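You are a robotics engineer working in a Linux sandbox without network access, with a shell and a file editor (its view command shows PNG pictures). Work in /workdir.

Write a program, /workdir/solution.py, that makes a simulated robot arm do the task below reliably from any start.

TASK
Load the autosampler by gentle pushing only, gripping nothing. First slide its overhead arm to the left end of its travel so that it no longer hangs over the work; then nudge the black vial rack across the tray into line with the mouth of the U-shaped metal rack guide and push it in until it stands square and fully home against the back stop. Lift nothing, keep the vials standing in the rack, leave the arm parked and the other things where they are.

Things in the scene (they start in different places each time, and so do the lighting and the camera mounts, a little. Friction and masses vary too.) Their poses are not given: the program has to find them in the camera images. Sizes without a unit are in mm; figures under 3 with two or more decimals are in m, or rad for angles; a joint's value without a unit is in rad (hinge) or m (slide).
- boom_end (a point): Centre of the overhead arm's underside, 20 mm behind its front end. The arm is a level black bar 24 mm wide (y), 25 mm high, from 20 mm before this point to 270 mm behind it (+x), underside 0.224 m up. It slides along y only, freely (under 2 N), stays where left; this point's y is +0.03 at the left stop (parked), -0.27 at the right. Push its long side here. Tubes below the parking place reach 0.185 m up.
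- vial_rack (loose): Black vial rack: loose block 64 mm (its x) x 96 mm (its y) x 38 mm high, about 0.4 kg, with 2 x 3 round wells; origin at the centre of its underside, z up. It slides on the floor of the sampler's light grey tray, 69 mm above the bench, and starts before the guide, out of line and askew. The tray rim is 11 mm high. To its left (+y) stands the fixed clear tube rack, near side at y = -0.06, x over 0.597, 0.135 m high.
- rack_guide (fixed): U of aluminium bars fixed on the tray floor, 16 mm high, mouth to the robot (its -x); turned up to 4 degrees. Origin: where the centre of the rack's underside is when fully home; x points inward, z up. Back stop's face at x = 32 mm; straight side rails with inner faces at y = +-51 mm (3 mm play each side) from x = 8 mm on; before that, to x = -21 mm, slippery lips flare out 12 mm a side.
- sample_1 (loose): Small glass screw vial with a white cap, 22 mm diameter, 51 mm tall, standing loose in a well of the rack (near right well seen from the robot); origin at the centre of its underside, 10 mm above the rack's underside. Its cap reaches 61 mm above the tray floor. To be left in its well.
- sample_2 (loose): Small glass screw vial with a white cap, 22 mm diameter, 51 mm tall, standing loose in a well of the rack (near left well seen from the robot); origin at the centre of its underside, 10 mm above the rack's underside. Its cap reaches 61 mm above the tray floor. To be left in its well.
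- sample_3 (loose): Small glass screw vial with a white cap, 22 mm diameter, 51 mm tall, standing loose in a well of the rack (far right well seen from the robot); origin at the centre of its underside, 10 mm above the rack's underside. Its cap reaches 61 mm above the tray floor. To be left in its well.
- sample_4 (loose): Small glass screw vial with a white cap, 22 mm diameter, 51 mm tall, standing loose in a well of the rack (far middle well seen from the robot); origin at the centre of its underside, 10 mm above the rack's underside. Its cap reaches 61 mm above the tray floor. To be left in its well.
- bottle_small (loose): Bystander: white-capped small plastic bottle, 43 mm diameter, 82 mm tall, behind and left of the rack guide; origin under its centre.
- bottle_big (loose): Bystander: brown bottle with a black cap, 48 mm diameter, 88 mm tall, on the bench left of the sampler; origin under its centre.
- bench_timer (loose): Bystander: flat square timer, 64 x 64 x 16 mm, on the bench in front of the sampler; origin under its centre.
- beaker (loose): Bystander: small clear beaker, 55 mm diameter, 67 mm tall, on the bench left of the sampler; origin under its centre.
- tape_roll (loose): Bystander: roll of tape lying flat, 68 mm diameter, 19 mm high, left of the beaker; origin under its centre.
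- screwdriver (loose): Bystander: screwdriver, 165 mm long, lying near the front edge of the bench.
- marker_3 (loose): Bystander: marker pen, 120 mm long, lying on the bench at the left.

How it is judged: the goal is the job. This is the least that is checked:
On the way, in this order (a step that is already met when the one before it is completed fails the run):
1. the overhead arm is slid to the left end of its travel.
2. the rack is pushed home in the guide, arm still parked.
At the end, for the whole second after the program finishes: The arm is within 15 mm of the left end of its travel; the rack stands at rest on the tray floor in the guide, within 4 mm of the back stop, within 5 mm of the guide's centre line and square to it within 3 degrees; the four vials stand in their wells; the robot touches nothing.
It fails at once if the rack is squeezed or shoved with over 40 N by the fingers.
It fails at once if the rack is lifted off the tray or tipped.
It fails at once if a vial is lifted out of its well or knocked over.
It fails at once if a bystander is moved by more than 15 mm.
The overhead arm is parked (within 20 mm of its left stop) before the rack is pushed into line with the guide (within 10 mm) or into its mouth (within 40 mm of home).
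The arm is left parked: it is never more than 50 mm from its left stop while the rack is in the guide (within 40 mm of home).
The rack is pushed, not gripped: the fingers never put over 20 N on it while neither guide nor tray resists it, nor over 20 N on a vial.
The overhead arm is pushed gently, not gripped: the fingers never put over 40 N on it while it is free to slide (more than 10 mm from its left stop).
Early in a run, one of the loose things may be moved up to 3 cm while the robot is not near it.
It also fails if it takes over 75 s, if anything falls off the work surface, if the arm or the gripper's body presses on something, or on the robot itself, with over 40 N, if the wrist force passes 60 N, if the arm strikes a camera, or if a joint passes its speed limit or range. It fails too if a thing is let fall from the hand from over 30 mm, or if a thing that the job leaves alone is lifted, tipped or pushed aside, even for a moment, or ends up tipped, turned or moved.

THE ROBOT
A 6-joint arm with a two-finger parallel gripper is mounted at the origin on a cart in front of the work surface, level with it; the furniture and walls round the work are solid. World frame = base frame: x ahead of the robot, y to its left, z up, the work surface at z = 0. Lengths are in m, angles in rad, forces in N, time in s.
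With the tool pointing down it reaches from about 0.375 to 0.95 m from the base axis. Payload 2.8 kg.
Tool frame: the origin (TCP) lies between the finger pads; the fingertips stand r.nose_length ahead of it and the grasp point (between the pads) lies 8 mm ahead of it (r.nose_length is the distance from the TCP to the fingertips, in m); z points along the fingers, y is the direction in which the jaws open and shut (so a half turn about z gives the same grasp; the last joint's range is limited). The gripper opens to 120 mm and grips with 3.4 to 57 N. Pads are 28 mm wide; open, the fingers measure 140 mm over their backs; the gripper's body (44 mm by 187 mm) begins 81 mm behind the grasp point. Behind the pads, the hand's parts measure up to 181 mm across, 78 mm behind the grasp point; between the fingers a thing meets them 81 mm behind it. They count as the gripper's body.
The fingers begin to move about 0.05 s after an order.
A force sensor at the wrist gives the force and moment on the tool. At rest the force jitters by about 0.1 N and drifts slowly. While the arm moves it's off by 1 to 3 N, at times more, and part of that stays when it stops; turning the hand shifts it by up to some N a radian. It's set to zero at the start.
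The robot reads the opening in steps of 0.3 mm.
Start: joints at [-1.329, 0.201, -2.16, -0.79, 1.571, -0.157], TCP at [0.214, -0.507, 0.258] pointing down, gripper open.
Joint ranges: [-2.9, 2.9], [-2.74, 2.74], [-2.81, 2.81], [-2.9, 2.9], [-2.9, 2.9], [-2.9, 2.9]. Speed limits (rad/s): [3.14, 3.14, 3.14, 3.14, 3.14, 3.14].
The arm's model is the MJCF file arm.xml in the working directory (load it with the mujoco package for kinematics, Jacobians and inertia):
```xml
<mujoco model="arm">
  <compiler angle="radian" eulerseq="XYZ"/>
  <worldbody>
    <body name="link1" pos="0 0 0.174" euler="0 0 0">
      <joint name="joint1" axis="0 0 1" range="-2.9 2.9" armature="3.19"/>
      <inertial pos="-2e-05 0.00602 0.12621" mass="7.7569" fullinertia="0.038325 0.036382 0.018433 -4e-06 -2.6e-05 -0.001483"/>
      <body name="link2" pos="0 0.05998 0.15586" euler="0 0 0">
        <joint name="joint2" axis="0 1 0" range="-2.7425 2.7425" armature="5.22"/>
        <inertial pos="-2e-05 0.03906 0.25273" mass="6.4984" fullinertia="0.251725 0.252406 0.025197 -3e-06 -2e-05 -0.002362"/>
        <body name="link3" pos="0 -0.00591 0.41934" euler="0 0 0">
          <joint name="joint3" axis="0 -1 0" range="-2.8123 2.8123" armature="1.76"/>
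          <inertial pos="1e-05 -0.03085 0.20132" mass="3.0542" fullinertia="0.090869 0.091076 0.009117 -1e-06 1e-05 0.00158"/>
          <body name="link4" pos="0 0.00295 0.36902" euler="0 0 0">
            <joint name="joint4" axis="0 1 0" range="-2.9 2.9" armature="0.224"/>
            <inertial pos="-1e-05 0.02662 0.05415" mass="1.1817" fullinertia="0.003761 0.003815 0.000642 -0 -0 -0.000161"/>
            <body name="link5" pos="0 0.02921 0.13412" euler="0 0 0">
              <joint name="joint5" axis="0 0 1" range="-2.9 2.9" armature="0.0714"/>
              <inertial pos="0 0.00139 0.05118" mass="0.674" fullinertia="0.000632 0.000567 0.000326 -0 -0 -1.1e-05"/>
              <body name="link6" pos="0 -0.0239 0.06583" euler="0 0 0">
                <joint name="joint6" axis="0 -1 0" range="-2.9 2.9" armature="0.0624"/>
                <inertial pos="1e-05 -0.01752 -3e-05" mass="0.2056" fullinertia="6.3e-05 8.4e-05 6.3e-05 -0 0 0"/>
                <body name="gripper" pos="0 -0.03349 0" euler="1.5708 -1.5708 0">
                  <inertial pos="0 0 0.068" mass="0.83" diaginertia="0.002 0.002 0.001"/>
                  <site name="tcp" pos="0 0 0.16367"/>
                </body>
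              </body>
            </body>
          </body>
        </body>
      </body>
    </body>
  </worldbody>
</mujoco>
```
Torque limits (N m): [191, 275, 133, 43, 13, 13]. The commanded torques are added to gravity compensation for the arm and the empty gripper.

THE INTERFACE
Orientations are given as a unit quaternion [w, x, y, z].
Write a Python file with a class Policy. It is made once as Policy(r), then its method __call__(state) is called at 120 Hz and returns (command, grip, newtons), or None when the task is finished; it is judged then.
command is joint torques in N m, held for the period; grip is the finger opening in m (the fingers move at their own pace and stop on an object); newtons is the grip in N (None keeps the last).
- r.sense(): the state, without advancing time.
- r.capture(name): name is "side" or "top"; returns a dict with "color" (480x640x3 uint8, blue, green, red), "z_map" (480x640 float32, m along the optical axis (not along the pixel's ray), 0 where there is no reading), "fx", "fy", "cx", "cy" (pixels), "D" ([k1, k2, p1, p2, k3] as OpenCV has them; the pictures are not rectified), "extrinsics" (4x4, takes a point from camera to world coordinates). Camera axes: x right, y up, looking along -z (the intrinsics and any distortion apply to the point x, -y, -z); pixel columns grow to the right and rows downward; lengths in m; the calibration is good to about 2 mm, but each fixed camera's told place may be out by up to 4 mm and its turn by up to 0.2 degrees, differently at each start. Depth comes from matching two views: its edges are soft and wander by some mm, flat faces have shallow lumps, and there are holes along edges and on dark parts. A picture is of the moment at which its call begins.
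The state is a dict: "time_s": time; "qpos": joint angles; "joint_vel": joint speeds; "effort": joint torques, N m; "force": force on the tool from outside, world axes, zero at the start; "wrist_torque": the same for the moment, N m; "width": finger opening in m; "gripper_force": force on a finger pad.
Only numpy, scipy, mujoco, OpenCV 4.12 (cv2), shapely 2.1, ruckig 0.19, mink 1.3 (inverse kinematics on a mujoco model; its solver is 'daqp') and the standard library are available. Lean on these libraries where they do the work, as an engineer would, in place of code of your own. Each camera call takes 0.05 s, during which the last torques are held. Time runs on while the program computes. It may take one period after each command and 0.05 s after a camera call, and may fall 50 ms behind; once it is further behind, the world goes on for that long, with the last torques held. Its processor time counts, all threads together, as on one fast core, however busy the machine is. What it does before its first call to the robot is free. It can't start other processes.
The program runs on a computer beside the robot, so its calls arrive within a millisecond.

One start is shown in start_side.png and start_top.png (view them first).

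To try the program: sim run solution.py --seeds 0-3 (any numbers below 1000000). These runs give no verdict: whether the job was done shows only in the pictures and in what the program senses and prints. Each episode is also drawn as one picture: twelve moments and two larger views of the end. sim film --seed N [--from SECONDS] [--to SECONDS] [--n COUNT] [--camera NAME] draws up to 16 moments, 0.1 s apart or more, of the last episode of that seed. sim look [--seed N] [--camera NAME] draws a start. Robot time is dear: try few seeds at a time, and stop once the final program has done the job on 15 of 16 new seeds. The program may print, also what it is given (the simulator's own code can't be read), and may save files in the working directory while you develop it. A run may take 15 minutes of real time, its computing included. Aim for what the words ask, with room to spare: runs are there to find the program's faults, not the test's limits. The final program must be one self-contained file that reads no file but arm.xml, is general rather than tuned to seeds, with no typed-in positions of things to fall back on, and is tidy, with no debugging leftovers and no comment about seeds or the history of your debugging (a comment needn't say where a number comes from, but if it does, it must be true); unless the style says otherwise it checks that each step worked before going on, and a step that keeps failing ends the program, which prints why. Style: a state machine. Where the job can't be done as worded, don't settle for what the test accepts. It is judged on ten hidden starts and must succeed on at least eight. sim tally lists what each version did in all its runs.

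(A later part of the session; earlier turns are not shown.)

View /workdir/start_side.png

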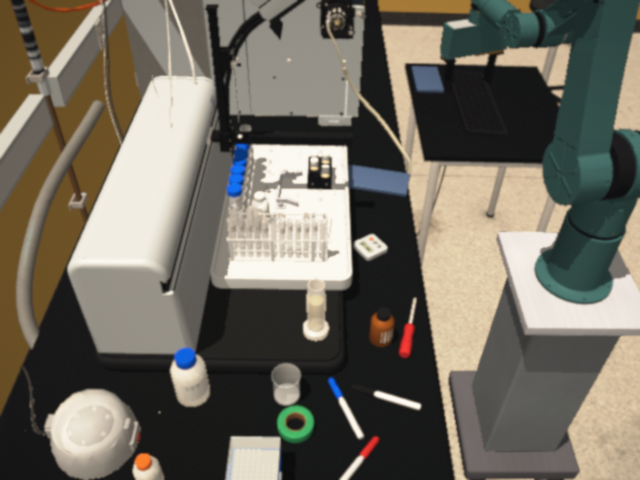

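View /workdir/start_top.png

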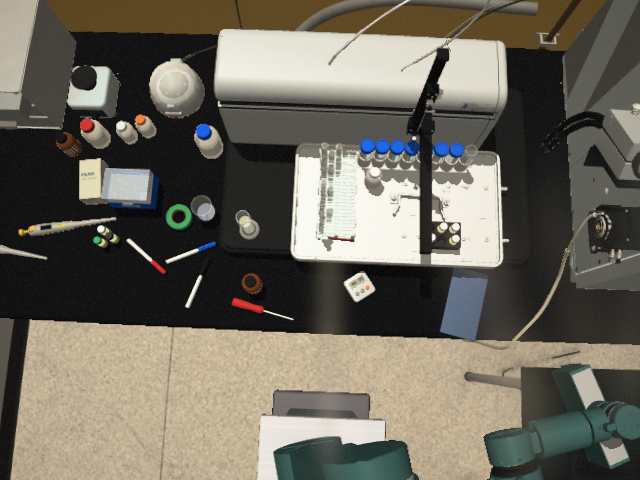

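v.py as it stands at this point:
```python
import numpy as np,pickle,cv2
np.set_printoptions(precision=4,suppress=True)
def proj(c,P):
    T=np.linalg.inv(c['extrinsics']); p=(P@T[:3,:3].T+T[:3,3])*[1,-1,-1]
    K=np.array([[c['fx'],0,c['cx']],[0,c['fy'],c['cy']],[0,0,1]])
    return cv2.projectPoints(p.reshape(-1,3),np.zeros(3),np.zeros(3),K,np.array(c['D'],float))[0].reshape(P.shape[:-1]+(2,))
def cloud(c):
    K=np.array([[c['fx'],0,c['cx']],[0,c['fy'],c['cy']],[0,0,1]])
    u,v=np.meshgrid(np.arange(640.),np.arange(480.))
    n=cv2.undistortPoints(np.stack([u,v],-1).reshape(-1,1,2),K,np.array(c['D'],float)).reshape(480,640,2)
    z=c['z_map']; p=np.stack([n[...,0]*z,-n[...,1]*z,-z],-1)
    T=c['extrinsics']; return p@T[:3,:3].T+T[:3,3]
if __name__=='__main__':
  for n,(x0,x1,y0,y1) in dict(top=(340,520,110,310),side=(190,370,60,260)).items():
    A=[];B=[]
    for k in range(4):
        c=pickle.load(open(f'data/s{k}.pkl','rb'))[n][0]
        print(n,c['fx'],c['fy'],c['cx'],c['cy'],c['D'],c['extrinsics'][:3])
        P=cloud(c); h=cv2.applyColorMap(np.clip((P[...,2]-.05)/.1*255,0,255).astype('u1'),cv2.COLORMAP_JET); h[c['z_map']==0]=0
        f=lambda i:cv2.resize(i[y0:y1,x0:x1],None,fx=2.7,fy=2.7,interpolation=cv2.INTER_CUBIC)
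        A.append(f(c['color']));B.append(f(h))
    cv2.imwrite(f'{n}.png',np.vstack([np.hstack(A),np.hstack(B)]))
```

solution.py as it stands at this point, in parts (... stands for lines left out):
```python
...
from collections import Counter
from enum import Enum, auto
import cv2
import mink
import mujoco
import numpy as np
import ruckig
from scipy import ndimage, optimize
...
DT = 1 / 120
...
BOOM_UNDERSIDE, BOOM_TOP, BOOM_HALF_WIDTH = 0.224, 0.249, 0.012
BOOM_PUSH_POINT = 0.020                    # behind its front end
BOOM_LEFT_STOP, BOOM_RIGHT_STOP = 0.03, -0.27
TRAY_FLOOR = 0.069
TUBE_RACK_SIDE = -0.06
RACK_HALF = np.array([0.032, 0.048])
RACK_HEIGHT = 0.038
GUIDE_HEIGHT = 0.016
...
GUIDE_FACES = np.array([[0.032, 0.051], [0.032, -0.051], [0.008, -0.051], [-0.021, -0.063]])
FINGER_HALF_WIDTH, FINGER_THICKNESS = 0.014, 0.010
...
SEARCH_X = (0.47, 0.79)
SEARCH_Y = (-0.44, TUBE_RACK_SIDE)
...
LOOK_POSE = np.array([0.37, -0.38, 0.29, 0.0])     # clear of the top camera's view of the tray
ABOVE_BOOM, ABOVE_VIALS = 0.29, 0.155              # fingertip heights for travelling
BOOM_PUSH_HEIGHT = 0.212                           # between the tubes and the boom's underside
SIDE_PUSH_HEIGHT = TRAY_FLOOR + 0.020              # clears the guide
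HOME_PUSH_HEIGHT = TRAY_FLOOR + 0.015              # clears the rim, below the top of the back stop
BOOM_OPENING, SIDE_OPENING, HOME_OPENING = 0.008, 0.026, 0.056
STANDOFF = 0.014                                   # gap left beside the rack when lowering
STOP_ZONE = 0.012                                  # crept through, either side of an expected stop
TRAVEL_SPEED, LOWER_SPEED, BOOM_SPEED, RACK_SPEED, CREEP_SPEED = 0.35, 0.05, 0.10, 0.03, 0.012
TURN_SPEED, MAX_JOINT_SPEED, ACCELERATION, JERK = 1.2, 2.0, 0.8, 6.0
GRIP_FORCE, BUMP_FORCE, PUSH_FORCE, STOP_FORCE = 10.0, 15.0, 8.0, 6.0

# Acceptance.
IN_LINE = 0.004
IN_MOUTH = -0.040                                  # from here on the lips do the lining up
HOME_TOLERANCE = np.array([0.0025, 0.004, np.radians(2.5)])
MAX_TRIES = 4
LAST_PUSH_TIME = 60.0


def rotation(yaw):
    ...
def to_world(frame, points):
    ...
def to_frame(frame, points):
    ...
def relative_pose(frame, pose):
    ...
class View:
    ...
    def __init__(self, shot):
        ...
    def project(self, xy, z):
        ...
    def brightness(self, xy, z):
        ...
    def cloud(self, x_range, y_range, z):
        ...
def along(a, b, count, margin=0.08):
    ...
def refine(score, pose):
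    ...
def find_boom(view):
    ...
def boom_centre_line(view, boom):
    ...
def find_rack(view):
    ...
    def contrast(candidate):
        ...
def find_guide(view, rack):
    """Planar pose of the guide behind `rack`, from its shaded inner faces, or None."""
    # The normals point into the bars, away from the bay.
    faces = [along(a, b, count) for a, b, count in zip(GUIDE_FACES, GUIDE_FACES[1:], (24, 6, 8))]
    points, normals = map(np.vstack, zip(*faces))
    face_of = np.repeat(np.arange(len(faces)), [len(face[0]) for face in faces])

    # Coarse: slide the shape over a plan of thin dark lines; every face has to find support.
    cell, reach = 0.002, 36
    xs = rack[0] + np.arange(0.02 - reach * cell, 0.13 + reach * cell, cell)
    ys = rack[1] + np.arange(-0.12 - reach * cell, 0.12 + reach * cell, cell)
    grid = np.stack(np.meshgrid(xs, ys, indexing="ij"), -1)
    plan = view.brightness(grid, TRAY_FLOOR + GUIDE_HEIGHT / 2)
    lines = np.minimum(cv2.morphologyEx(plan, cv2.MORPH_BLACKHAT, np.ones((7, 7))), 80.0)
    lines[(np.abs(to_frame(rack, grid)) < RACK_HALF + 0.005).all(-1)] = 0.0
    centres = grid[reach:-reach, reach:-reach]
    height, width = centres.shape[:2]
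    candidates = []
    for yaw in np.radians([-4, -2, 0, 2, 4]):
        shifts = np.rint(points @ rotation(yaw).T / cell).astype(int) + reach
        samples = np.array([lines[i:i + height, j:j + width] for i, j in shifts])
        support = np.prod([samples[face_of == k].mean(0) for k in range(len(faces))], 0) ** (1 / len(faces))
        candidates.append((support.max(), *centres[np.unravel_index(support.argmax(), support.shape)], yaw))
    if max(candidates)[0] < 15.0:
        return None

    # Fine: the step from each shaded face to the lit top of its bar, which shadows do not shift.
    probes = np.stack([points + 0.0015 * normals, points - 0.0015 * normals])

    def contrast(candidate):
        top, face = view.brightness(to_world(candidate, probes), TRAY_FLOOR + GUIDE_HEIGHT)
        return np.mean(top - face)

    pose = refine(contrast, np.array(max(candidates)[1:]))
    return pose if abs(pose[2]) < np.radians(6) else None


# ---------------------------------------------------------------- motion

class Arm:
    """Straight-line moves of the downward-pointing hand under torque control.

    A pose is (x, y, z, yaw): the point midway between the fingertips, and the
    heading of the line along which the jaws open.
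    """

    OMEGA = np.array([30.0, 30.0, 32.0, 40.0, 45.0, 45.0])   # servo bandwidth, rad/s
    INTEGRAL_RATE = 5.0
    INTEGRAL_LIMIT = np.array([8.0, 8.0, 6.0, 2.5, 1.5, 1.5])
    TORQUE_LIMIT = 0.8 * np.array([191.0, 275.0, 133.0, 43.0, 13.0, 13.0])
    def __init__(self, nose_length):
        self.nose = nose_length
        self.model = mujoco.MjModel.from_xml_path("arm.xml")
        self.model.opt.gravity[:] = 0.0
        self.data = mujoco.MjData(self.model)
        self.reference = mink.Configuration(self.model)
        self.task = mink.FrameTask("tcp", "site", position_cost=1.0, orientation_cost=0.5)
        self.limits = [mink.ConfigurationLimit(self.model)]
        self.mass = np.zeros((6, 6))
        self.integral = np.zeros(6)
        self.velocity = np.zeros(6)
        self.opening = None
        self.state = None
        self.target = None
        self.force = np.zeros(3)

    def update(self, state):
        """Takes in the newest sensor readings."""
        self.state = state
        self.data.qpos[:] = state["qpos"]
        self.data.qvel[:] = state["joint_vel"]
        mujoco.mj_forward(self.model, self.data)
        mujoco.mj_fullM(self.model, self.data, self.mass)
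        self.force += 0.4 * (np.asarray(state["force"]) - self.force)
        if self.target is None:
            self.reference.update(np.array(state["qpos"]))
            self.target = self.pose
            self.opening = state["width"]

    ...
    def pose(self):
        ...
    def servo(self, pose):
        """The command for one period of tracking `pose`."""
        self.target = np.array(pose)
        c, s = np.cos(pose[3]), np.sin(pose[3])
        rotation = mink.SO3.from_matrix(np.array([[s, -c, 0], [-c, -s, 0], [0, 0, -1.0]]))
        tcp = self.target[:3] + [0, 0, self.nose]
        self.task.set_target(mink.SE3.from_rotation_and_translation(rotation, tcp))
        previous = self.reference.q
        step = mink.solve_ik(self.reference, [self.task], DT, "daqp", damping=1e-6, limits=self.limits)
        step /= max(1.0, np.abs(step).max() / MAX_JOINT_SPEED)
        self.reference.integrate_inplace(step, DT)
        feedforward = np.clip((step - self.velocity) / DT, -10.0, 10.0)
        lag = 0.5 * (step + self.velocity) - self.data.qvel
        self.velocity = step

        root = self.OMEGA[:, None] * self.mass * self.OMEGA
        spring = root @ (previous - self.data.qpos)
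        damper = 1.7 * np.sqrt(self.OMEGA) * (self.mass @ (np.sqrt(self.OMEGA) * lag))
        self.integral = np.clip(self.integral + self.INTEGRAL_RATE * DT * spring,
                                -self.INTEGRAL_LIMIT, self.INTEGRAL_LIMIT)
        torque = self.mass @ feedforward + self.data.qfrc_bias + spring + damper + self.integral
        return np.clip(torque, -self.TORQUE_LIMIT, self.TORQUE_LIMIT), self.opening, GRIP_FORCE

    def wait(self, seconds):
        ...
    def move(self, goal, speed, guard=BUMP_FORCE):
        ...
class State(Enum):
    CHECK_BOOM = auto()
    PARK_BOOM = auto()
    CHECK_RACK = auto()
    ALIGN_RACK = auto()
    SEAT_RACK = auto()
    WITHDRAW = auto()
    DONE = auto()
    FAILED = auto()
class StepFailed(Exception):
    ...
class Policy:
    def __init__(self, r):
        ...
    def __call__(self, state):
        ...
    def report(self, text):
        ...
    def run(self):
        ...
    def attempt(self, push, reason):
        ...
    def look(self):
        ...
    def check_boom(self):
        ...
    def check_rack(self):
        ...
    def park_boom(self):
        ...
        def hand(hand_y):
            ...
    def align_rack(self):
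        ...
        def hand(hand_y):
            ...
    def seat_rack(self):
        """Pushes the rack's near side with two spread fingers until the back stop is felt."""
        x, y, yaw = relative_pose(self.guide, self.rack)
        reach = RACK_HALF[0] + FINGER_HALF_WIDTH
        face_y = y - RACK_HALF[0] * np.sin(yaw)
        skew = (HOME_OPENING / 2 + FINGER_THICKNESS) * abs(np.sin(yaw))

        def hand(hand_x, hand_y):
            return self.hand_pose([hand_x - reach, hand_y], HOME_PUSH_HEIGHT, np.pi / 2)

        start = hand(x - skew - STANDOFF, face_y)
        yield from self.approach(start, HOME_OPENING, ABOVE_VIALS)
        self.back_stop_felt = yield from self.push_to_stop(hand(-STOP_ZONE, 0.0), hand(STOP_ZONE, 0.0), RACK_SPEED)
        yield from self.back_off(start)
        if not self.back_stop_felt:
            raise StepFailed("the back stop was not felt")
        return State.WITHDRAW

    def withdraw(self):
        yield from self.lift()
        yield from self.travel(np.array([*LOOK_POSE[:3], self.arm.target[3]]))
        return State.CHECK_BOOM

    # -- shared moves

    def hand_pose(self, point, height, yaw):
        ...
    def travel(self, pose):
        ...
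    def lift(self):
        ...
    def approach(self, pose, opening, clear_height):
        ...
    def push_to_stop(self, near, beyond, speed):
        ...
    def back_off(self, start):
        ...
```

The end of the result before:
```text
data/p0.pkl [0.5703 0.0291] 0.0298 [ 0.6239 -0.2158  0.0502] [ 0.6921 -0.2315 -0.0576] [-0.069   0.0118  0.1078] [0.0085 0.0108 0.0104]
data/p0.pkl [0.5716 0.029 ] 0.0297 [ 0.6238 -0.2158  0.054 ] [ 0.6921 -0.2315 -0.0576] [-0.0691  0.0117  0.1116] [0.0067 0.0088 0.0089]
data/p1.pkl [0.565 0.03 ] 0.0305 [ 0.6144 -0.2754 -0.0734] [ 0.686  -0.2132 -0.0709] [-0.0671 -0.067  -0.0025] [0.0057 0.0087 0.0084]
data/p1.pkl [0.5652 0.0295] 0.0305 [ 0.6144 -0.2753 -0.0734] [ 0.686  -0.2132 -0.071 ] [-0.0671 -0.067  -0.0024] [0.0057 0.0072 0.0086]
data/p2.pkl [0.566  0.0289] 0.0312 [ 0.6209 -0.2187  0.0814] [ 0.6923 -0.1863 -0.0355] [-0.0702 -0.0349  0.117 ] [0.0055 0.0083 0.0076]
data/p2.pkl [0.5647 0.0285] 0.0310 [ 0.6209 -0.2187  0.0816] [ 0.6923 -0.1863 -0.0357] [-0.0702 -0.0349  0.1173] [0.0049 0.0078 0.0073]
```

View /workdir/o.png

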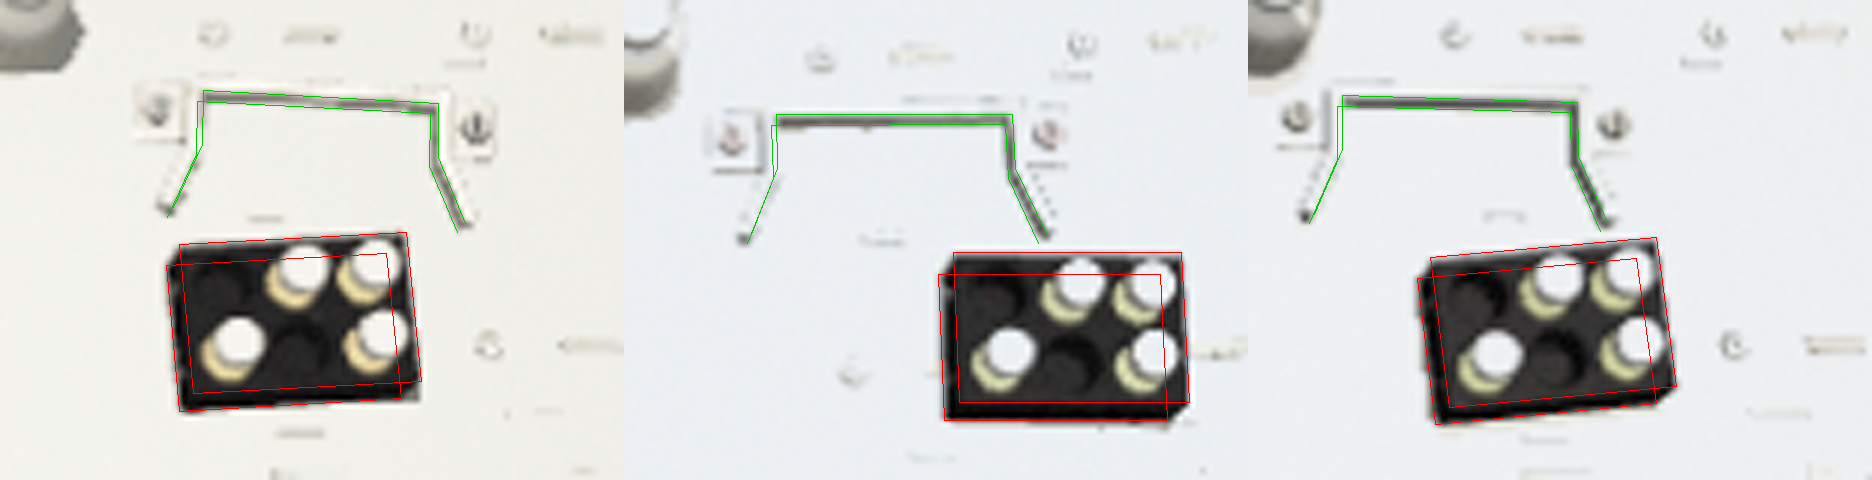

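```bash
cd /workdir; cat > dev_tail.py <<'E'

import pickle, os
_P=Policy
class _R:
    def __init__(s,r): s.r=r; s.nose_length=r.nose_length; s.shots=[]
    def capture(s,n):
        c=s.r.capture(n); s.shots.append(c); return c
class Policy(_P):
    def __init__(s,r):
        super().__init__(_R(r)); s.log=[]
    def __call__(s,st):
        o=super().__call__(st); s.log.append(np.r_[st['time_s'],s.arm.pose,s.arm.target,st['force'],st['gripper_force']])
        if o is None:
            n=os.urandom(3).hex(); print('file',n,'shift',s.camera_shift,'guide',s.guide)
            pickle.dump(dict(top=s.robot.shots,log=np.array(s.log)),open(f'data/r{n}.pkl','wb'))
        return o
E
cat solution.py dev_tail.py > dev.py; sim run dev.py --seeds 0-2
```

```text
seed 0: ran (31.87 s)
  peaks (forces smoothed over 0.04 s; joint_speed as a share of its limit): {'wrist_N': 7.71, 'joint_speed': 0.4}
  printed:
      0.1 s  boom at y = -0.190 m, to be parked
     12.1 s  rack 69.1 mm short of home, +11.7 mm off line, +6.3 deg askew
     20.0 s  rack 72.8 mm short of home, -1.7 mm off line, +1.2 deg askew
     30.4 s  rack -0.8 mm short of home, -0.4 mm off line, +0.8 deg askew
     30.4 s  done: boom parked, rack home
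    file da608c shift [0.         0.00028359] guide [ 0.69211388 -0.23149095 -0.057306  ]
seed 1: ran (31.96 s)
  peaks (forces smoothed over 0.04 s; joint_speed as a share of its limit): {'wrist_N': 9.41, 'joint_speed': 0.4}
  printed:
      0.1 s  boom at y = -0.203 m, to be parked
     12.2 s  rack 69.0 mm short of home, -18.2 mm off line, -0.8 deg askew
     19.7 s  rack 68.7 mm short of home, +1.0 mm off line, -0.7 deg askew
     30.5 s  rack -0.5 mm short of home, -0.9 mm off line, +1.2 deg askew
     30.5 s  done: boom parked, rack home
    file a0a8de shift [ 0.         -0.00452326] guide [ 0.68352955 -0.19979145  0.0067779 ]
seed 2: ran (30.73 s)
  peaks (forces smoothed over 0.04 s; joint_speed as a share of its limit): {'wrist_N': 8.92, 'joint_speed': 0.4}
  printed:
      0.1 s  boom at y = -0.144 m, to be parked
     11.8 s  rack 66.6 mm short of home, -11.1 mm off line, -3.4 deg askew
     19.1 s  rack 69.5 mm short of home, -0.2 mm off line, +0.6 deg askew
     29.2 s  rack -0.8 mm short of home, -0.5 mm off line, +1.5 deg askew
     29.2 s  done: boom parked, rack home
    file 0baba6 shift [ 0.         -0.00083506] guide [ 0.69109453 -0.22885739 -0.05515543]
seed 0 drawn, picture: /workdir/pics/film_16_0.png
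seed 1 drawn, picture: /workdir/pics/film_16_1.png
seed 2 drawn, picture: /workdir/pics/film_16_2.png
3 run
```

View /workdir/pics/film_16_0.png

```bash
cd /workdir; cat > ov.py <<'E'
import pickle,sys
from solution import *
T=[]
for n in sys.argv[1:]:
    d=pickle.load(open(f'data/r{n}.pkl','rb'));V=View(d['top'][2]);g=find_guide(V,find_rack(V));col=[]
    for c in (d['top'][2],d['top'][-1]):
        V=View(c);r=find_rack(V)
        u0,v0=[int(a[0]) for a in V.project(np.array([[.66,g[1]-.01]]),.08)];u0-=44;v0-=36;S=7 if len(sys.argv)<5 else 4
        im=cv2.resize(c['color'][v0:v0+68,u0:u0+88],None,fx=S,fy=S,interpolation=cv2.INTER_CUBIC)
        def dr(p,pts,z,col):
            u,w=V.project(to_world(p,pts),z);cv2.polylines(im,[np.int32(np.c_[(u-u0+.5)*S,(w-v0+.5)*S])],0,col,1)
        if not col:
            dr(r,RACK_HALF*[[1,1],[1,-1],[-1,-1],[-1,1],[1,1]],.107,(0,0,255))
            dr(g,np.vstack([GUIDE_FACES[:1:-1]*[1,-1],GUIDE_FACES]),.085,(0,200,0))
        cv2.putText(im,n,(4,14),0,.5,(255,0,0));col.append(im)
    T.append(np.vstack(col))
w=min(len(T),6)
while len(T)%w:T.append(T[0]*0)
cv2.imwrite('o.png',np.vstack([np.hstack(T[i:i+w]) for i in range(0,len(T),w)]))
E
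python ov.py da608c a0a8de 0baba6
python -c "
from v import *
L=pickle.load(open('data/ra0a8de.pkl','rb'))['log']
np.set_printoptions(linewidth=200,precision=1)
for l in L[::18]:
  if l[3]<.1: print('%.2f'%l[0],l[1:4]*1000,(l[1:5]-l[5:9])*1000,l[9:13])"
```

View /workdir/o.png

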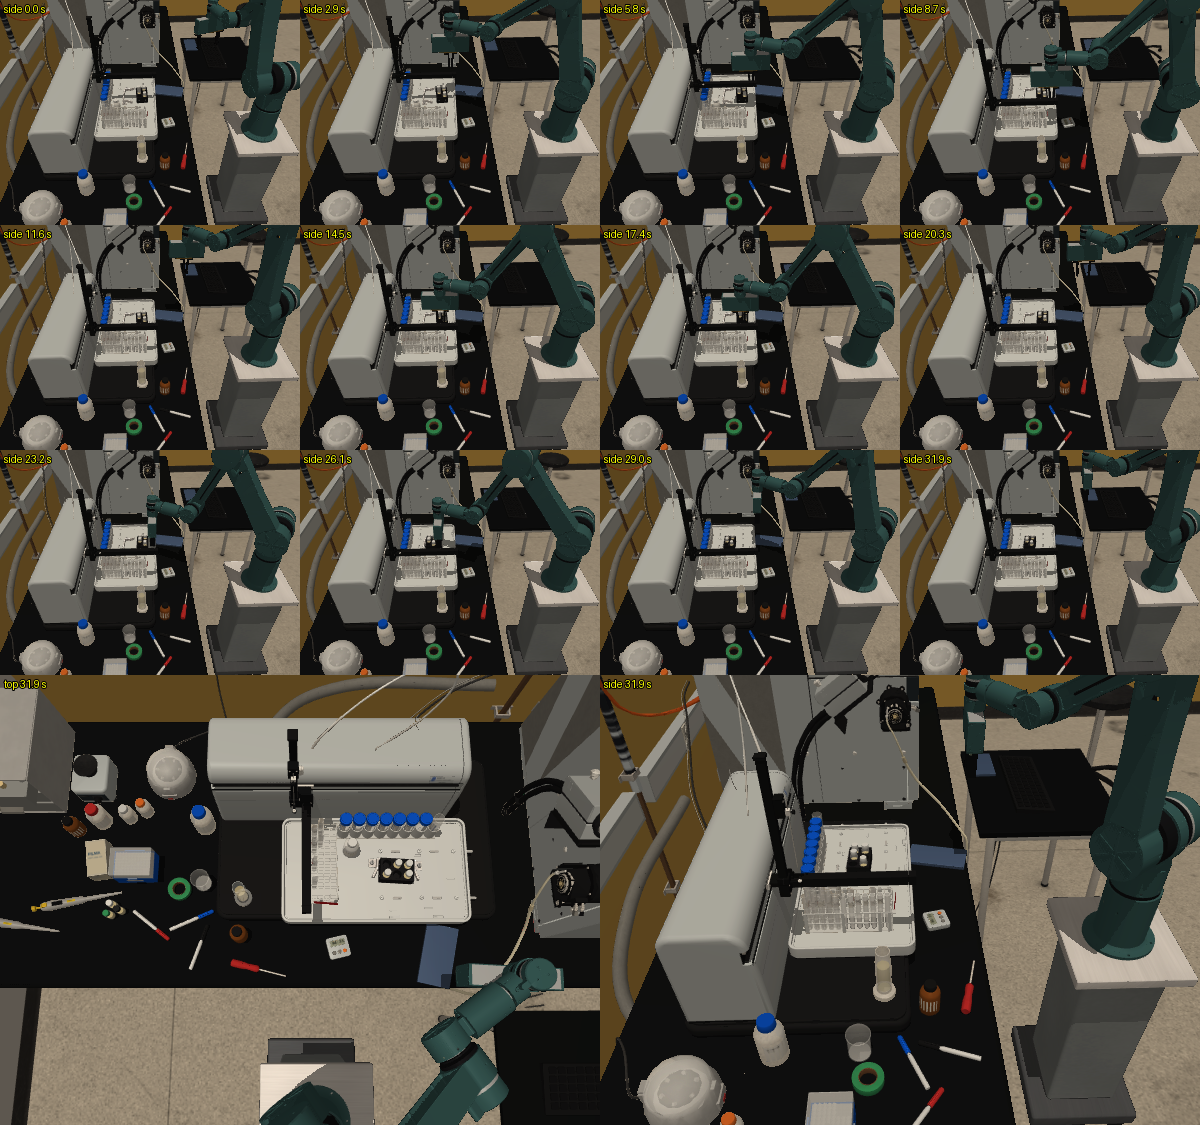

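```text
15.00 [ 614.4 -299.6   97. ] [-0.1 -0.4  1.2 -1. ] [ 0.1 -0.5  0.2  0. ]
15.15 [ 614.3 -299.5   90.2] [-0.3 -0.3  0.7 -1. ] [-0.4 -0.4 -1.   0. ]
15.30 [ 614.7 -299.8   90.2] [ 0.2 -0.9  1.2 -0.9] [-0.3 -0.2 -0.1  0. ]
15.45 [ 614.7 -295.3   88.9] [ 0.3 -0.5 -0.1  2.3] [-0.  -0.3  0.2  0. ]
15.60 [ 614.6 -290.7   87.6] [ 0.1 -0.4 -1.4  0.8] [-0.3 -0.1 -0.6  0. ]
15.75 [ 614.5 -286.3   88.3] [ 0.1 -0.5 -0.7  0.1] [-0.5  0.6 -0.7  0. ]
15.90 [ 614.2 -282.2   88.3] [-0.1 -0.9 -0.7 -0.2] [-0.2 -1.1 -1.3  0.6]
16.05 [ 614.3 -277.6   88.3] [-0.1 -0.8 -0.7 -0.6] [-0.5 -1.5 -1.3  0.6]
16.20 [ 614.3 -273.1   88.3] [-0.  -0.7 -0.7 -0.7] [-0.9 -1.4 -1.1  0.6]
16.35 [ 614.3 -268.5   88.3] [ 0.  -0.6 -0.7 -0.6] [-0.5 -1.6 -1.2  0.6]
16.50 [ 614.5 -267.    88.4] [ 0.2 -0.3 -0.6 -0.8] [-0.4 -0.5 -0.2  0. ]
16.65 [ 614.4 -266.9   88.3] [ 0.1 -0.1 -0.7 -0.7] [-0.2 -0.  -0.2  0. ]
16.80 [ 614.1 -267.8   88.4] [-0.2  4.  -0.6 -2.3] [-0.5  1.3 -0.6  0. ]
16.95 [ 615.9 -277.8   91.5] [ 1.5  1.2  2.5 -4.4] [ 0.1 -0.2  1.2  0. ]
17.10 [ 615.5 -280.1   90.6] [ 1.1  0.6  1.6 -1.2] [0.2 0.6 0.3 0. ]
17.25 [ 614.1 -279.8   91. ] [-0.3  0.9 -3.3 -0.5] [-0.4  0.3 -2.9  0. ]
23.05 [ 554.5 -204.2   94.1] [ 0.1 -0.3  1.2  0.3] [ 0.4  1.5 -0.4  0. ]
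23.20 [ 554.4 -204.2   86.6] [ 0.1 -0.3  0.9  0.3] [ 1.1  1.4 -0.3  0. ]
23.35 [ 554.9 -204.4   85.2] [ 0.5 -0.4  1.2  0.4] [0.4 1.  0.5 0. ]
23.50 [ 555.6 -203.1   83.8] [-1.9  0.9 -0.2  2.8] [-0.3  1.6 -0.9  0. ]
23.65 [ 562.1 -204.3   85.4] [ 0.1 -0.3  1.4  1.3] [-0.2  1.3 -0.2  0. ]
23.80 [ 566.5 -204.4   85. ] [-0.  -0.3  1.   0.1] [ 0.5  1.  -0.1  0. ]
23.95 [ 570.7 -204.3   84.8] [-0.3 -0.2  0.8 -0.3] [ 0.5  1.9 -0.1  0. ]
24.10 [ 574.9 -204.5   84.6] [-0.7 -0.3  0.6 -0.6] [-2.   0.8  1.3  0.9]
24.25 [ 579.3 -204.5   84.6] [-0.7 -0.3  0.6 -0.6] [-1.4  1.1  1.5  0.9]
24.40 [ 583.9 -204.6   84.6] [-0.7 -0.3  0.6 -0.6] [-1.3  1.2  0.6  0.9]
24.55 [ 588.3 -204.6   84.6] [-0.7 -0.3  0.6 -0.6] [-1.2  1.2  0.7  0.9]
24.70 [ 592.9 -204.7   84.6] [-0.7 -0.3  0.6 -0.6] [-1.6  1.7  1.1  0.9]
24.85 [ 597.3 -204.8   84.6] [-0.7 -0.3  0.6 -0.6] [-1.1  0.9  1.3  0.9]
25.00 [ 601.8 -204.8   84.6] [-0.7 -0.3  0.6 -0.6] [-1.1  1.   1.1  0.9]
25.15 [ 606.3 -204.9   84.6] [-0.7 -0.3  0.6 -0.6] [-1.3  1.3  1.3  0.9]
25.30 [ 610.8 -204.9   84.6] [-0.7 -0.3  0.6 -0.6] [-1.3  1.3  1.1  0.9]
25.45 [ 615.3 -205.    84.6] [-0.7 -0.3  0.6 -0.6] [-1.4  1.   1.1  0.9]
25.60 [ 619.8 -205.    84.6] [-0.7 -0.3  0.6 -0.6] [-1.5  1.3  1.2  0.9]
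25.75 [ 624.3 -205.1   84.6] [-0.5 -0.3  0.6 -0.6] [-0.9  1.2  0.5  0.8]
25.90 [ 625.2 -205.1   84.6] [-0.5 -0.2  0.6 -0.6] [-2.   1.8  1.2  1. ]
26.05 [ 627.  -205.1   84.6] [-0.5 -0.3  0.6 -0.6] [-0.9  1.   1.   0.9]
26.20 [ 628.8 -205.1   84.6] [-0.5 -0.3  0.6 -0.8] [-1.4  1.5  0.7  0.9]
26.35 [ 630.6 -205.1   84.6] [-0.5 -0.3  0.6 -0.7] [-1.2  0.9  0.8  0.9]
26.50 [ 632.4 -205.1   84.6] [-0.5 -0.3  0.6 -0.6] [-1.5  1.2  0.5  0.9]
26.65 [ 634.2 -205.    84.6] [-0.5 -0.3  0.6 -0.6] [-1.5  1.   1.2  0.9]
26.80 [ 636.  -205.    84.6] [-0.5 -0.3  0.6 -0.6] [-1.8  0.8  1.2  0.9]
26.95 [ 637.8 -205.    84.6] [-0.5 -0.3  0.6 -0.6] [-1.5  1.4  0.9  0.9]
27.10 [ 639.6 -205.    84.6] [-0.5 -0.3  0.6 -0.6] [-1.5  1.   0.8  0.9]
27.25 [ 640.1 -205.2   84.6] [-0.5 -0.5  0.6  0.8] [-7.5  1.2  5.8  3.9]
27.40 [ 635.6 -202.    81.5] [ 0.9  2.7 -2.5 -0.1] [ 0.4  2.1 -1.1  0. ]
27.55 [ 629.  -203.6   83.8] [ 1.2  1.  -0.2 -6.4] [0.7 0.2 1.  0. ]
27.70 [ 628.2 -204.5   84.4] [ 1.3  0.1  0.3 -3.8] [1.3 0.4 1.2 0. ]
27.85 [ 629.6 -205.1   92.2] [ 2.7 -0.5  0.4 -1.2] [0.6 1.1 0.1 0. ]
```

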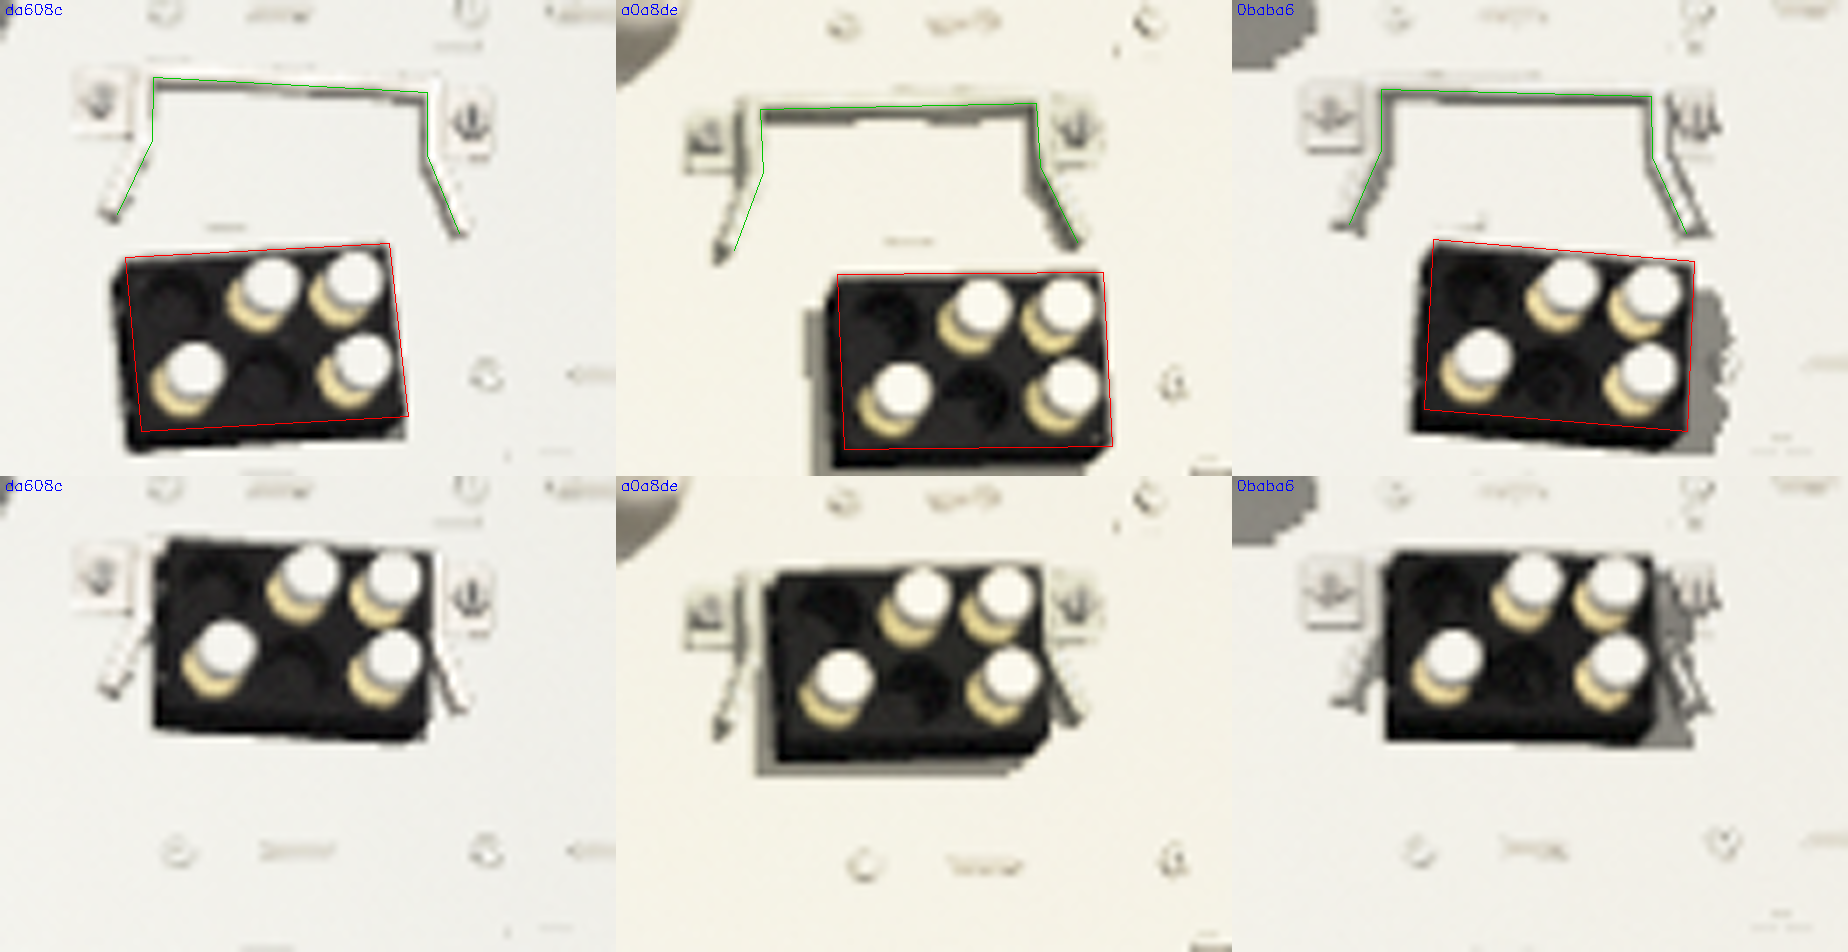

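```bash
cd /workdir; python - <<'E'
s=open('solution.py').read()
def R(a,b):
    global s
    assert s.count(a)==1,a
    s=s.replace(a,b)
R('''    INTEGRAL_LIMIT = np.array([8.0, 8.0, 6.0, 2.5, 1.5, 1.5])
''','''    INTEGRAL_LIMIT = np.array([5.0, 5.0, 3.0, 1.2, 0.8, 0.6])
    FRICTION = np.array([8.0, 9.0, 6.0, 2.5, 0.6, 0.6])      # joint friction fed forward, N m
''')
R('''        torque = self.mass @ feedforward + self.data.qfrc_bias + spring + damper + self.integral
''','''        friction = self.FRICTION * np.tanh(step / 0.006)
        torque = self.mass @ feedforward + self.data.qfrc_bias + friction + spring + damper + self.integral
''')
R('''        self.force = np.zeros(3)
''','''        self.force = np.zeros(3)
        self.twist = 0.0                                     # moment about the vertical
''')
R('''        if self.target is None:
''','''        self.twist += 0.4 * (state["wrist_torque"][2] - self.twist)
        if self.target is None:
''')
R('''        self.back_stop_felt = yield from self.push_to_stop(hand(-STOP_ZONE, 0.0), hand(STOP_ZONE, 0.0), RACK_SPEED)
''','''        free_force, free_twist = self.arm.force.copy(), self.arm.twist
        self.back_stop_felt = yield from self.push_to_stop(hand(-STOP_ZONE, 0.0), hand(STOP_ZONE, 0.0), RACK_SPEED)
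        if self.back_stop_felt:
            yield from self.press_flush(free_force, free_twist)
''')
R('''    def withdraw(self):
''','''    def press_flush(self, free_force, free_twist):
        """Keeps a light push on the rack while the hand gives way to side force and twist.

        If only one corner is on the back stop, the finger on that side carries the
        load; the hand pivots about that finger until both carry the same.
        """
        axes, start = rotation(self.guide[2]), self.arm.target.copy()
        lever = HOME_OPENING / 2 + FINGER_THICKNESS
        for _ in range(round(FLUSH_TIME / DT)):
            along_guide, across_guide = (self.arm.force - free_force)[:2] @ axes
            turn = np.clip(TWIST_GAIN * (self.arm.twist - free_twist), -FLUSH_TURN_SPEED, FLUSH_TURN_SPEED)
            slide = FORCE_GAIN * np.array([FLUSH_FORCE + along_guide, across_guide]) + [lever * abs(turn), 0.0]
            pose = self.arm.target + DT * np.array([*(axes @ slide), 0.0, turn])
            yield self.arm.servo(np.clip(pose, start - FLUSH_RANGE, start + FLUSH_RANGE))

    def withdraw(self):
''')
R('''
# Acceptance.''','''FLUSH_FORCE, FLUSH_TIME, FLUSH_TURN_SPEED = 7.0, 1.8, 0.03
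FLUSH_RANGE = np.array([0.005, 0.003, 0.0, np.radians(3)])
FORCE_GAIN, TWIST_GAIN = 0.0004, 0.12              # m/s per N, rad/s per N m

# Acceptance.''')
open('solution.py','w').write(s)
E
sed -i "s/st\['gripper_force'\]\]/st['gripper_force'],st['wrist_torque'][2]]/" dev_tail.py
cat solution.py dev_tail.py > dev.py; sim run dev.py --seeds 2-4 | tee out.txt
cat > lg.py <<'E'
from v import *
import sys
np.set_printoptions(linewidth=200,precision=2)
for n in sys.argv[1:]:
    L=pickle.load(open(f'data/r{n}.pkl','rb'))['log'];low=L[L[:,3]<.095];print(n,'low err',np.abs(low[:,1:4]-low[:,5:8]).max(0)*1e3,'minz',L[:,3].min())
    i=np.argmax(L[:,1]*(L[:,3]<.087))
    i=np.nonzero((L[:,3]<.087)&(L[:,1]>L[i,1]-.003))[0]
    for l in L[i[0]:i[-1]+20:15]: print('%.2f'%l[0],l[1:4]*1000,'%.2f'%np.degrees(l[4]),(l[1:5]-l[5:9])*1000,l[9:])
E
python lg.py $(awk '/file/{print $2}' out.txt)
```

```text
seed 2: ran (32.46 s)
  peaks (forces smoothed over 0.04 s; joint_speed as a share of its limit): {'wrist_N': 7.71, 'joint_speed': 0.43}
  printed:
      0.1 s  boom at y = -0.144 m, to be parked
     11.7 s  rack 66.6 mm short of home, -11.1 mm off line, -3.4 deg askew
     19.0 s  rack 69.5 mm short of home, -0.1 mm off line, +0.7 deg askew
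     31.0 s  rack -0.9 mm short of home, -0.6 mm off line, +1.3 deg askew
     31.0 s  done: boom parked, rack home
    file 6d063a shift [ 0.         -0.00084588] guide [ 0.69108244 -0.22886653 -0.05487685]
seed 3: ran (34.36 s)
  peaks (forces smoothed over 0.04 s; joint_speed as a share of its limit): {'wrist_N': 8.27, 'joint_speed': 0.43}
  printed:
      0.1 s  boom at y = -0.231 m, to be parked
     12.4 s  rack 69.4 mm short of home, -37.4 mm off line, -4.3 deg askew
     20.6 s  rack 73.9 mm short of home, -0.8 mm off line, -0.5 deg askew
     32.9 s  rack -0.5 mm short of home, -1.0 mm off line, -0.1 deg askew
     32.9 s  done: boom parked, rack home
    file 77dfee shift [0.         0.00280255] guide [ 0.68757801 -0.23711836 -0.00549555]
seed 4: ran (35.12 s)
  peaks (forces smoothed over 0.04 s; joint_speed as a share of its limit): {'wrist_N': 7.75, 'joint_speed': 0.43}
  printed:
      0.1 s  boom at y = -0.172 m, to be parked
     11.9 s  rack 67.0 mm short of home, -67.1 mm off line, -0.1 deg askew
     21.0 s  rack 66.9 mm short of home, -0.2 mm off line, -0.1 deg askew
     33.6 s  rack -0.1 mm short of home, -0.3 mm off line, +2.5 deg askew
     33.6 s  done: boom parked, rack home
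    file 95b286 shift [ 0.        -0.0004217] guide [ 0.6860214  -0.21326583 -0.07150139]
seed 2 drawn, picture: /workdir/pics/film_19_2.png
seed 3 drawn, picture: /workdir/pics/film_19_3.png
seed 4 drawn, picture: /workdir/pics/film_19_4.png
3 run
6d063a low err [1.42 1.93 2.86] minz 0.0825079874493774
25.64 [ 638.48 -226.82   84.35] 86.86 [-0.14 -0.14  0.35  0.01] [-1.98  0.55  1.08  0.84 -0.  ]
25.77 [ 639.95 -226.92   84.33] 86.85 [-0.17 -0.16  0.33 -0.03] [-1.69  0.39  0.95  0.86  0.  ]
25.89 [ 641.25 -227.1    84.34] 86.91 [-0.36 -0.26  0.34  0.98] [-6.    1.14  4.83  3.08  0.2 ]
26.02 [ 641.25 -227.14   84.32] 86.92 [-0.54 -0.31  0.32 -1.68] [-6.15  0.8   5.06  3.08  0.22]
26.14 [ 641.3  -227.22   84.34] 87.02 [-0.65 -0.41  0.34 -2.79] [-5.09  0.31  3.55  2.41  0.11]
26.27 [ 641.38 -227.33   84.34] 87.13 [-0.75 -0.5   0.34 -2.06] [-4.92  0.04  2.15  2.29  0.09]
26.39 [ 641.44 -227.42   84.35] 87.21 [-0.84 -0.56  0.35 -1.83] [-5.14 -0.06  1.79  2.49  0.05]
26.52 [ 641.42 -227.42   84.33] 87.21 [-0.97 -0.55  0.33 -2.56] [-5.54  0.18  1.79  2.67  0.05]
26.64 [ 641.44 -227.41   84.34] 87.23 [-1.03 -0.53  0.34 -2.49] [-5.24  0.15  1.85  2.65 -0.01]
26.77 [ 641.42 -227.41   84.33] 87.23 [-1.13 -0.52  0.33 -2.52] [-5.59  0.08  2.05  2.64  0.  ]
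26.89 [ 641.43 -227.42   84.33] 87.23 [-1.19 -0.5   0.33 -2.49] [-5.53  0.18  2.07  2.64 -0.  ]
27.02 [ 641.43 -227.42   84.34] 87.22 [-1.26 -0.49  0.34 -2.47] [-5.72 -0.12  1.66  2.64 -0.  ]
27.14 [ 641.42 -227.43   84.33] 87.22 [-1.31 -0.51  0.33 -2.43] [-6.57  0.62  2.09  3.13 -0.  ]
27.27 [ 641.43 -227.42   84.33] 87.23 [-1.33 -0.5   0.33 -2.37] [-6.63  0.46  2.27  3.12 -0.  ]
27.39 [ 641.43 -227.42   84.33] 87.23 [-1.36 -0.51  0.33 -2.4 ] [-6.73  0.62  1.95  3.12 -0.01]
27.52 [ 641.42 -227.42   84.33] 87.23 [-1.39 -0.52  0.33 -2.35] [-6.46  0.56  2.13  3.12 -0.  ]
27.64 [ 641.43 -227.41   84.33] 87.23 [-1.41 -0.51  0.33 -2.32] [-6.42  0.62  2.37  3.12 -0.  ]
27.77 [ 641.43 -227.43   84.34] 87.24 [-1.22 -0.54  0.34 -2.12] [-6.25  0.24  1.37  2.89 -0.05]
27.89 [ 639.48 -225.91   83.45] 87.58 [ 1.22  0.77 -0.55  4.35] [ 0.55  0.19  0.49  0.   -0.01]
28.02 [ 633.01 -226.5    83.88] 87.40 [ 0.97 -0.12 -0.12  1.79] [ 0.26 -0.12  0.19  0.    0.  ]
77dfee low err [1.63 1.79 3.05] minz 0.08248870772695054
27.58 [ 637.42 -234.     84.31] 89.69 [-0.22 -0.15  0.31  0.02] [-2.02 -0.01  0.51  0.91  0.  ]
27.71 [ 638.93 -234.03   84.32] 89.69 [-0.22 -0.17  0.32  0.01] [-2.08 -0.31  0.91  0.89 -0.01]
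27.83 [ 639.76 -234.26   84.32] 89.77 [-0.52 -0.39  0.32  0.95] [-7.19  0.16  4.41  3.46  0.25]
27.96 [ 639.76 -234.25   84.31] 89.76 [-0.67 -0.38  0.31 -2.62] [-7.04  0.18  5.    3.29  0.23]
28.08 [ 639.82 -234.35   84.31] 89.91 [-0.75 -0.46  0.31 -2.46] [-5.05 -0.43  2.87  2.34  0.08]
28.21 [ 639.91 -234.46   84.32] 90.01 [-0.82 -0.53  0.32 -1.77] [-5.25 -0.79  2.13  2.4   0.11]
28.33 [ 640.02 -234.58   84.34] 90.15 [-0.87 -0.61  0.34 -0.9 ] [-5.24 -0.67  1.03  2.41  0.11]
28.46 [ 640.11 -234.71   84.37] 90.25 [-0.95 -0.7   0.37 -0.73] [-5.22 -0.26  0.07  2.48  0.12]
28.58 [ 640.19 -234.83   84.39] 90.35 [-1.04 -0.78  0.39 -0.75] [-5.34 -0.47 -0.94  2.51  0.13]
28.71 [ 640.28 -234.96   84.44] 90.45 [-1.11 -0.87  0.44 -0.83] [-5.66 -0.32 -1.27  2.61  0.13]
28.83 [ 640.36 -235.08   84.49] 90.55 [-1.19 -0.94  0.49 -1.07] [-5.78 -0.44 -1.84  2.71  0.13]
28.96 [ 640.36 -235.12   84.41] 90.58 [-1.29 -0.95  0.41 -1.72] [-6.75 -0.13 -0.32  3.23  0.05]
29.08 [ 640.36 -235.13   84.4 ] 90.58 [-1.32 -0.94  0.4  -2.57] [-7.13 -0.12  0.24  3.48  0.06]
29.21 [ 640.37 -235.13   84.41] 90.60 [-1.33 -0.92  0.41 -2.47] [-7.62  0.06  0.12  3.46 -0.  ]
29.33 [ 640.36 -235.11   84.39] 90.60 [-1.34 -0.89  0.39 -2.41] [-7.17 -0.25  0.23  3.46 -0.  ]
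29.46 [ 640.36 -235.13   84.4 ] 90.60 [-1.34 -0.9   0.4  -2.35] [-7.42  0.1   0.3   3.46  0.  ]
29.58 [ 640.37 -235.12   84.4 ] 90.60 [-1.35 -0.87  0.4  -2.25] [-7.02 -0.05  0.12  3.46  0.  ]
29.71 [ 640.35 -235.15   84.39] 90.66 [-0.6  -0.89  0.39 -1.02] [-6.77 -0.01  0.1   3.38 -0.23]
29.83 [ 636.22 -232.65   82.83] 90.92 [ 0.78  1.58 -1.17  4.7 ] [-0.22  1.24 -1.31  0.    0.  ]
29.96 [ 630.38 -234.07   84.09] 90.69 [0.95 0.14 0.09 1.86] [-0.46 -0.18  0.65  0.    0.01]
95b286 low err [1.54 1.65 2.89] minz 0.08249493182694508
28.33 [ 642.62 -210.76   84.32] 85.90 [-0.18 -0.12  0.32  0.  ] [-1.07 -0.53  1.17  0.78  0.  ]
28.46 [ 644.12 -210.85   84.32] 85.90 [-0.17 -0.11  0.32  0.  ] [-0.88 -0.26  1.2   0.78  0.  ]
28.58 [ 644.71 -211.08   84.31] 85.97 [-0.45 -0.27  0.31 -0.01] [-5.67  0.25  5.02  3.03  0.22]
28.71 [ 644.71 -211.07   84.3 ] 85.98 [-0.61 -0.24  0.3  -3.01] [-5.18  0.25  4.57  2.86  0.21]
28.83 [ 644.81 -211.21   84.31] 86.14 [-0.68 -0.35  0.31 -2.22] [-4.3  -0.36  3.1   2.42  0.12]
28.96 [ 644.92 -211.39   84.35] 86.29 [-0.74 -0.48  0.35 -1.34] [-4.4  -0.46  1.87  2.35  0.12]
29.08 [ 645.01 -211.49   84.36] 86.41 [-0.81 -0.52  0.36 -0.93] [-4.21 -0.09  1.01  2.41  0.13]
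29.21 [ 645.1  -211.61   84.38] 86.52 [-0.89 -0.61  0.38 -0.77] [-4.26 -0.13 -0.11  2.43  0.12]
29.33 [ 645.18 -211.75   84.41] 86.63 [-0.97 -0.69  0.41 -0.73] [-4.39 -0.52 -0.98  2.52  0.13]
29.46 [ 645.29 -211.9    84.49] 86.74 [-1.03 -0.78  0.49 -0.72] [-4.62 -0.74 -1.18  2.68  0.14]
29.58 [ 645.37 -212.05   84.45] 86.87 [-1.08 -0.86  0.45 -0.63] [-6.03 -0.95 -0.7   3.11  0.16]
29.71 [ 645.43 -212.17   84.42] 86.98 [-1.13 -0.92  0.42 -0.99] [-5.39 -1.08  0.1   3.    0.13]
29.83 [ 645.51 -212.24   84.42] 87.08 [-1.16 -0.89  0.42 -1.  ] [-5.66 -1.16  0.57  3.16  0.13]
29.96 [ 645.52 -212.27   84.4 ] 87.13 [-1.22 -0.84  0.4  -1.49] [-5.89 -0.97  1.22  3.24  0.06]
30.08 [ 645.53 -212.28   84.41] 87.15 [-1.25 -0.76  0.41 -2.04] [-5.92 -1.07  1.18  3.25  0.  ]
30.21 [ 645.53 -212.28   84.41] 87.14 [-1.27 -0.68  0.41 -2.06] [-5.96 -1.13  1.    3.21  0.01]
30.33 [ 645.53 -212.28   84.41] 87.15 [-1.3  -0.6   0.41 -2.06] [-5.92 -1.05  1.13  3.21  0.01]
30.46 [ 645.48 -212.27   84.39] 87.23 [ 0.2  -0.7   0.39 -0.15] [-2.31 -2.35  0.23  1.54 -0.14]
30.58 [ 639.63 -210.03   82.5 ] 87.34 [ 0.29  1.06 -1.5   3.44] [ 0.48  0.36 -1.16  0.    0.  ]
```

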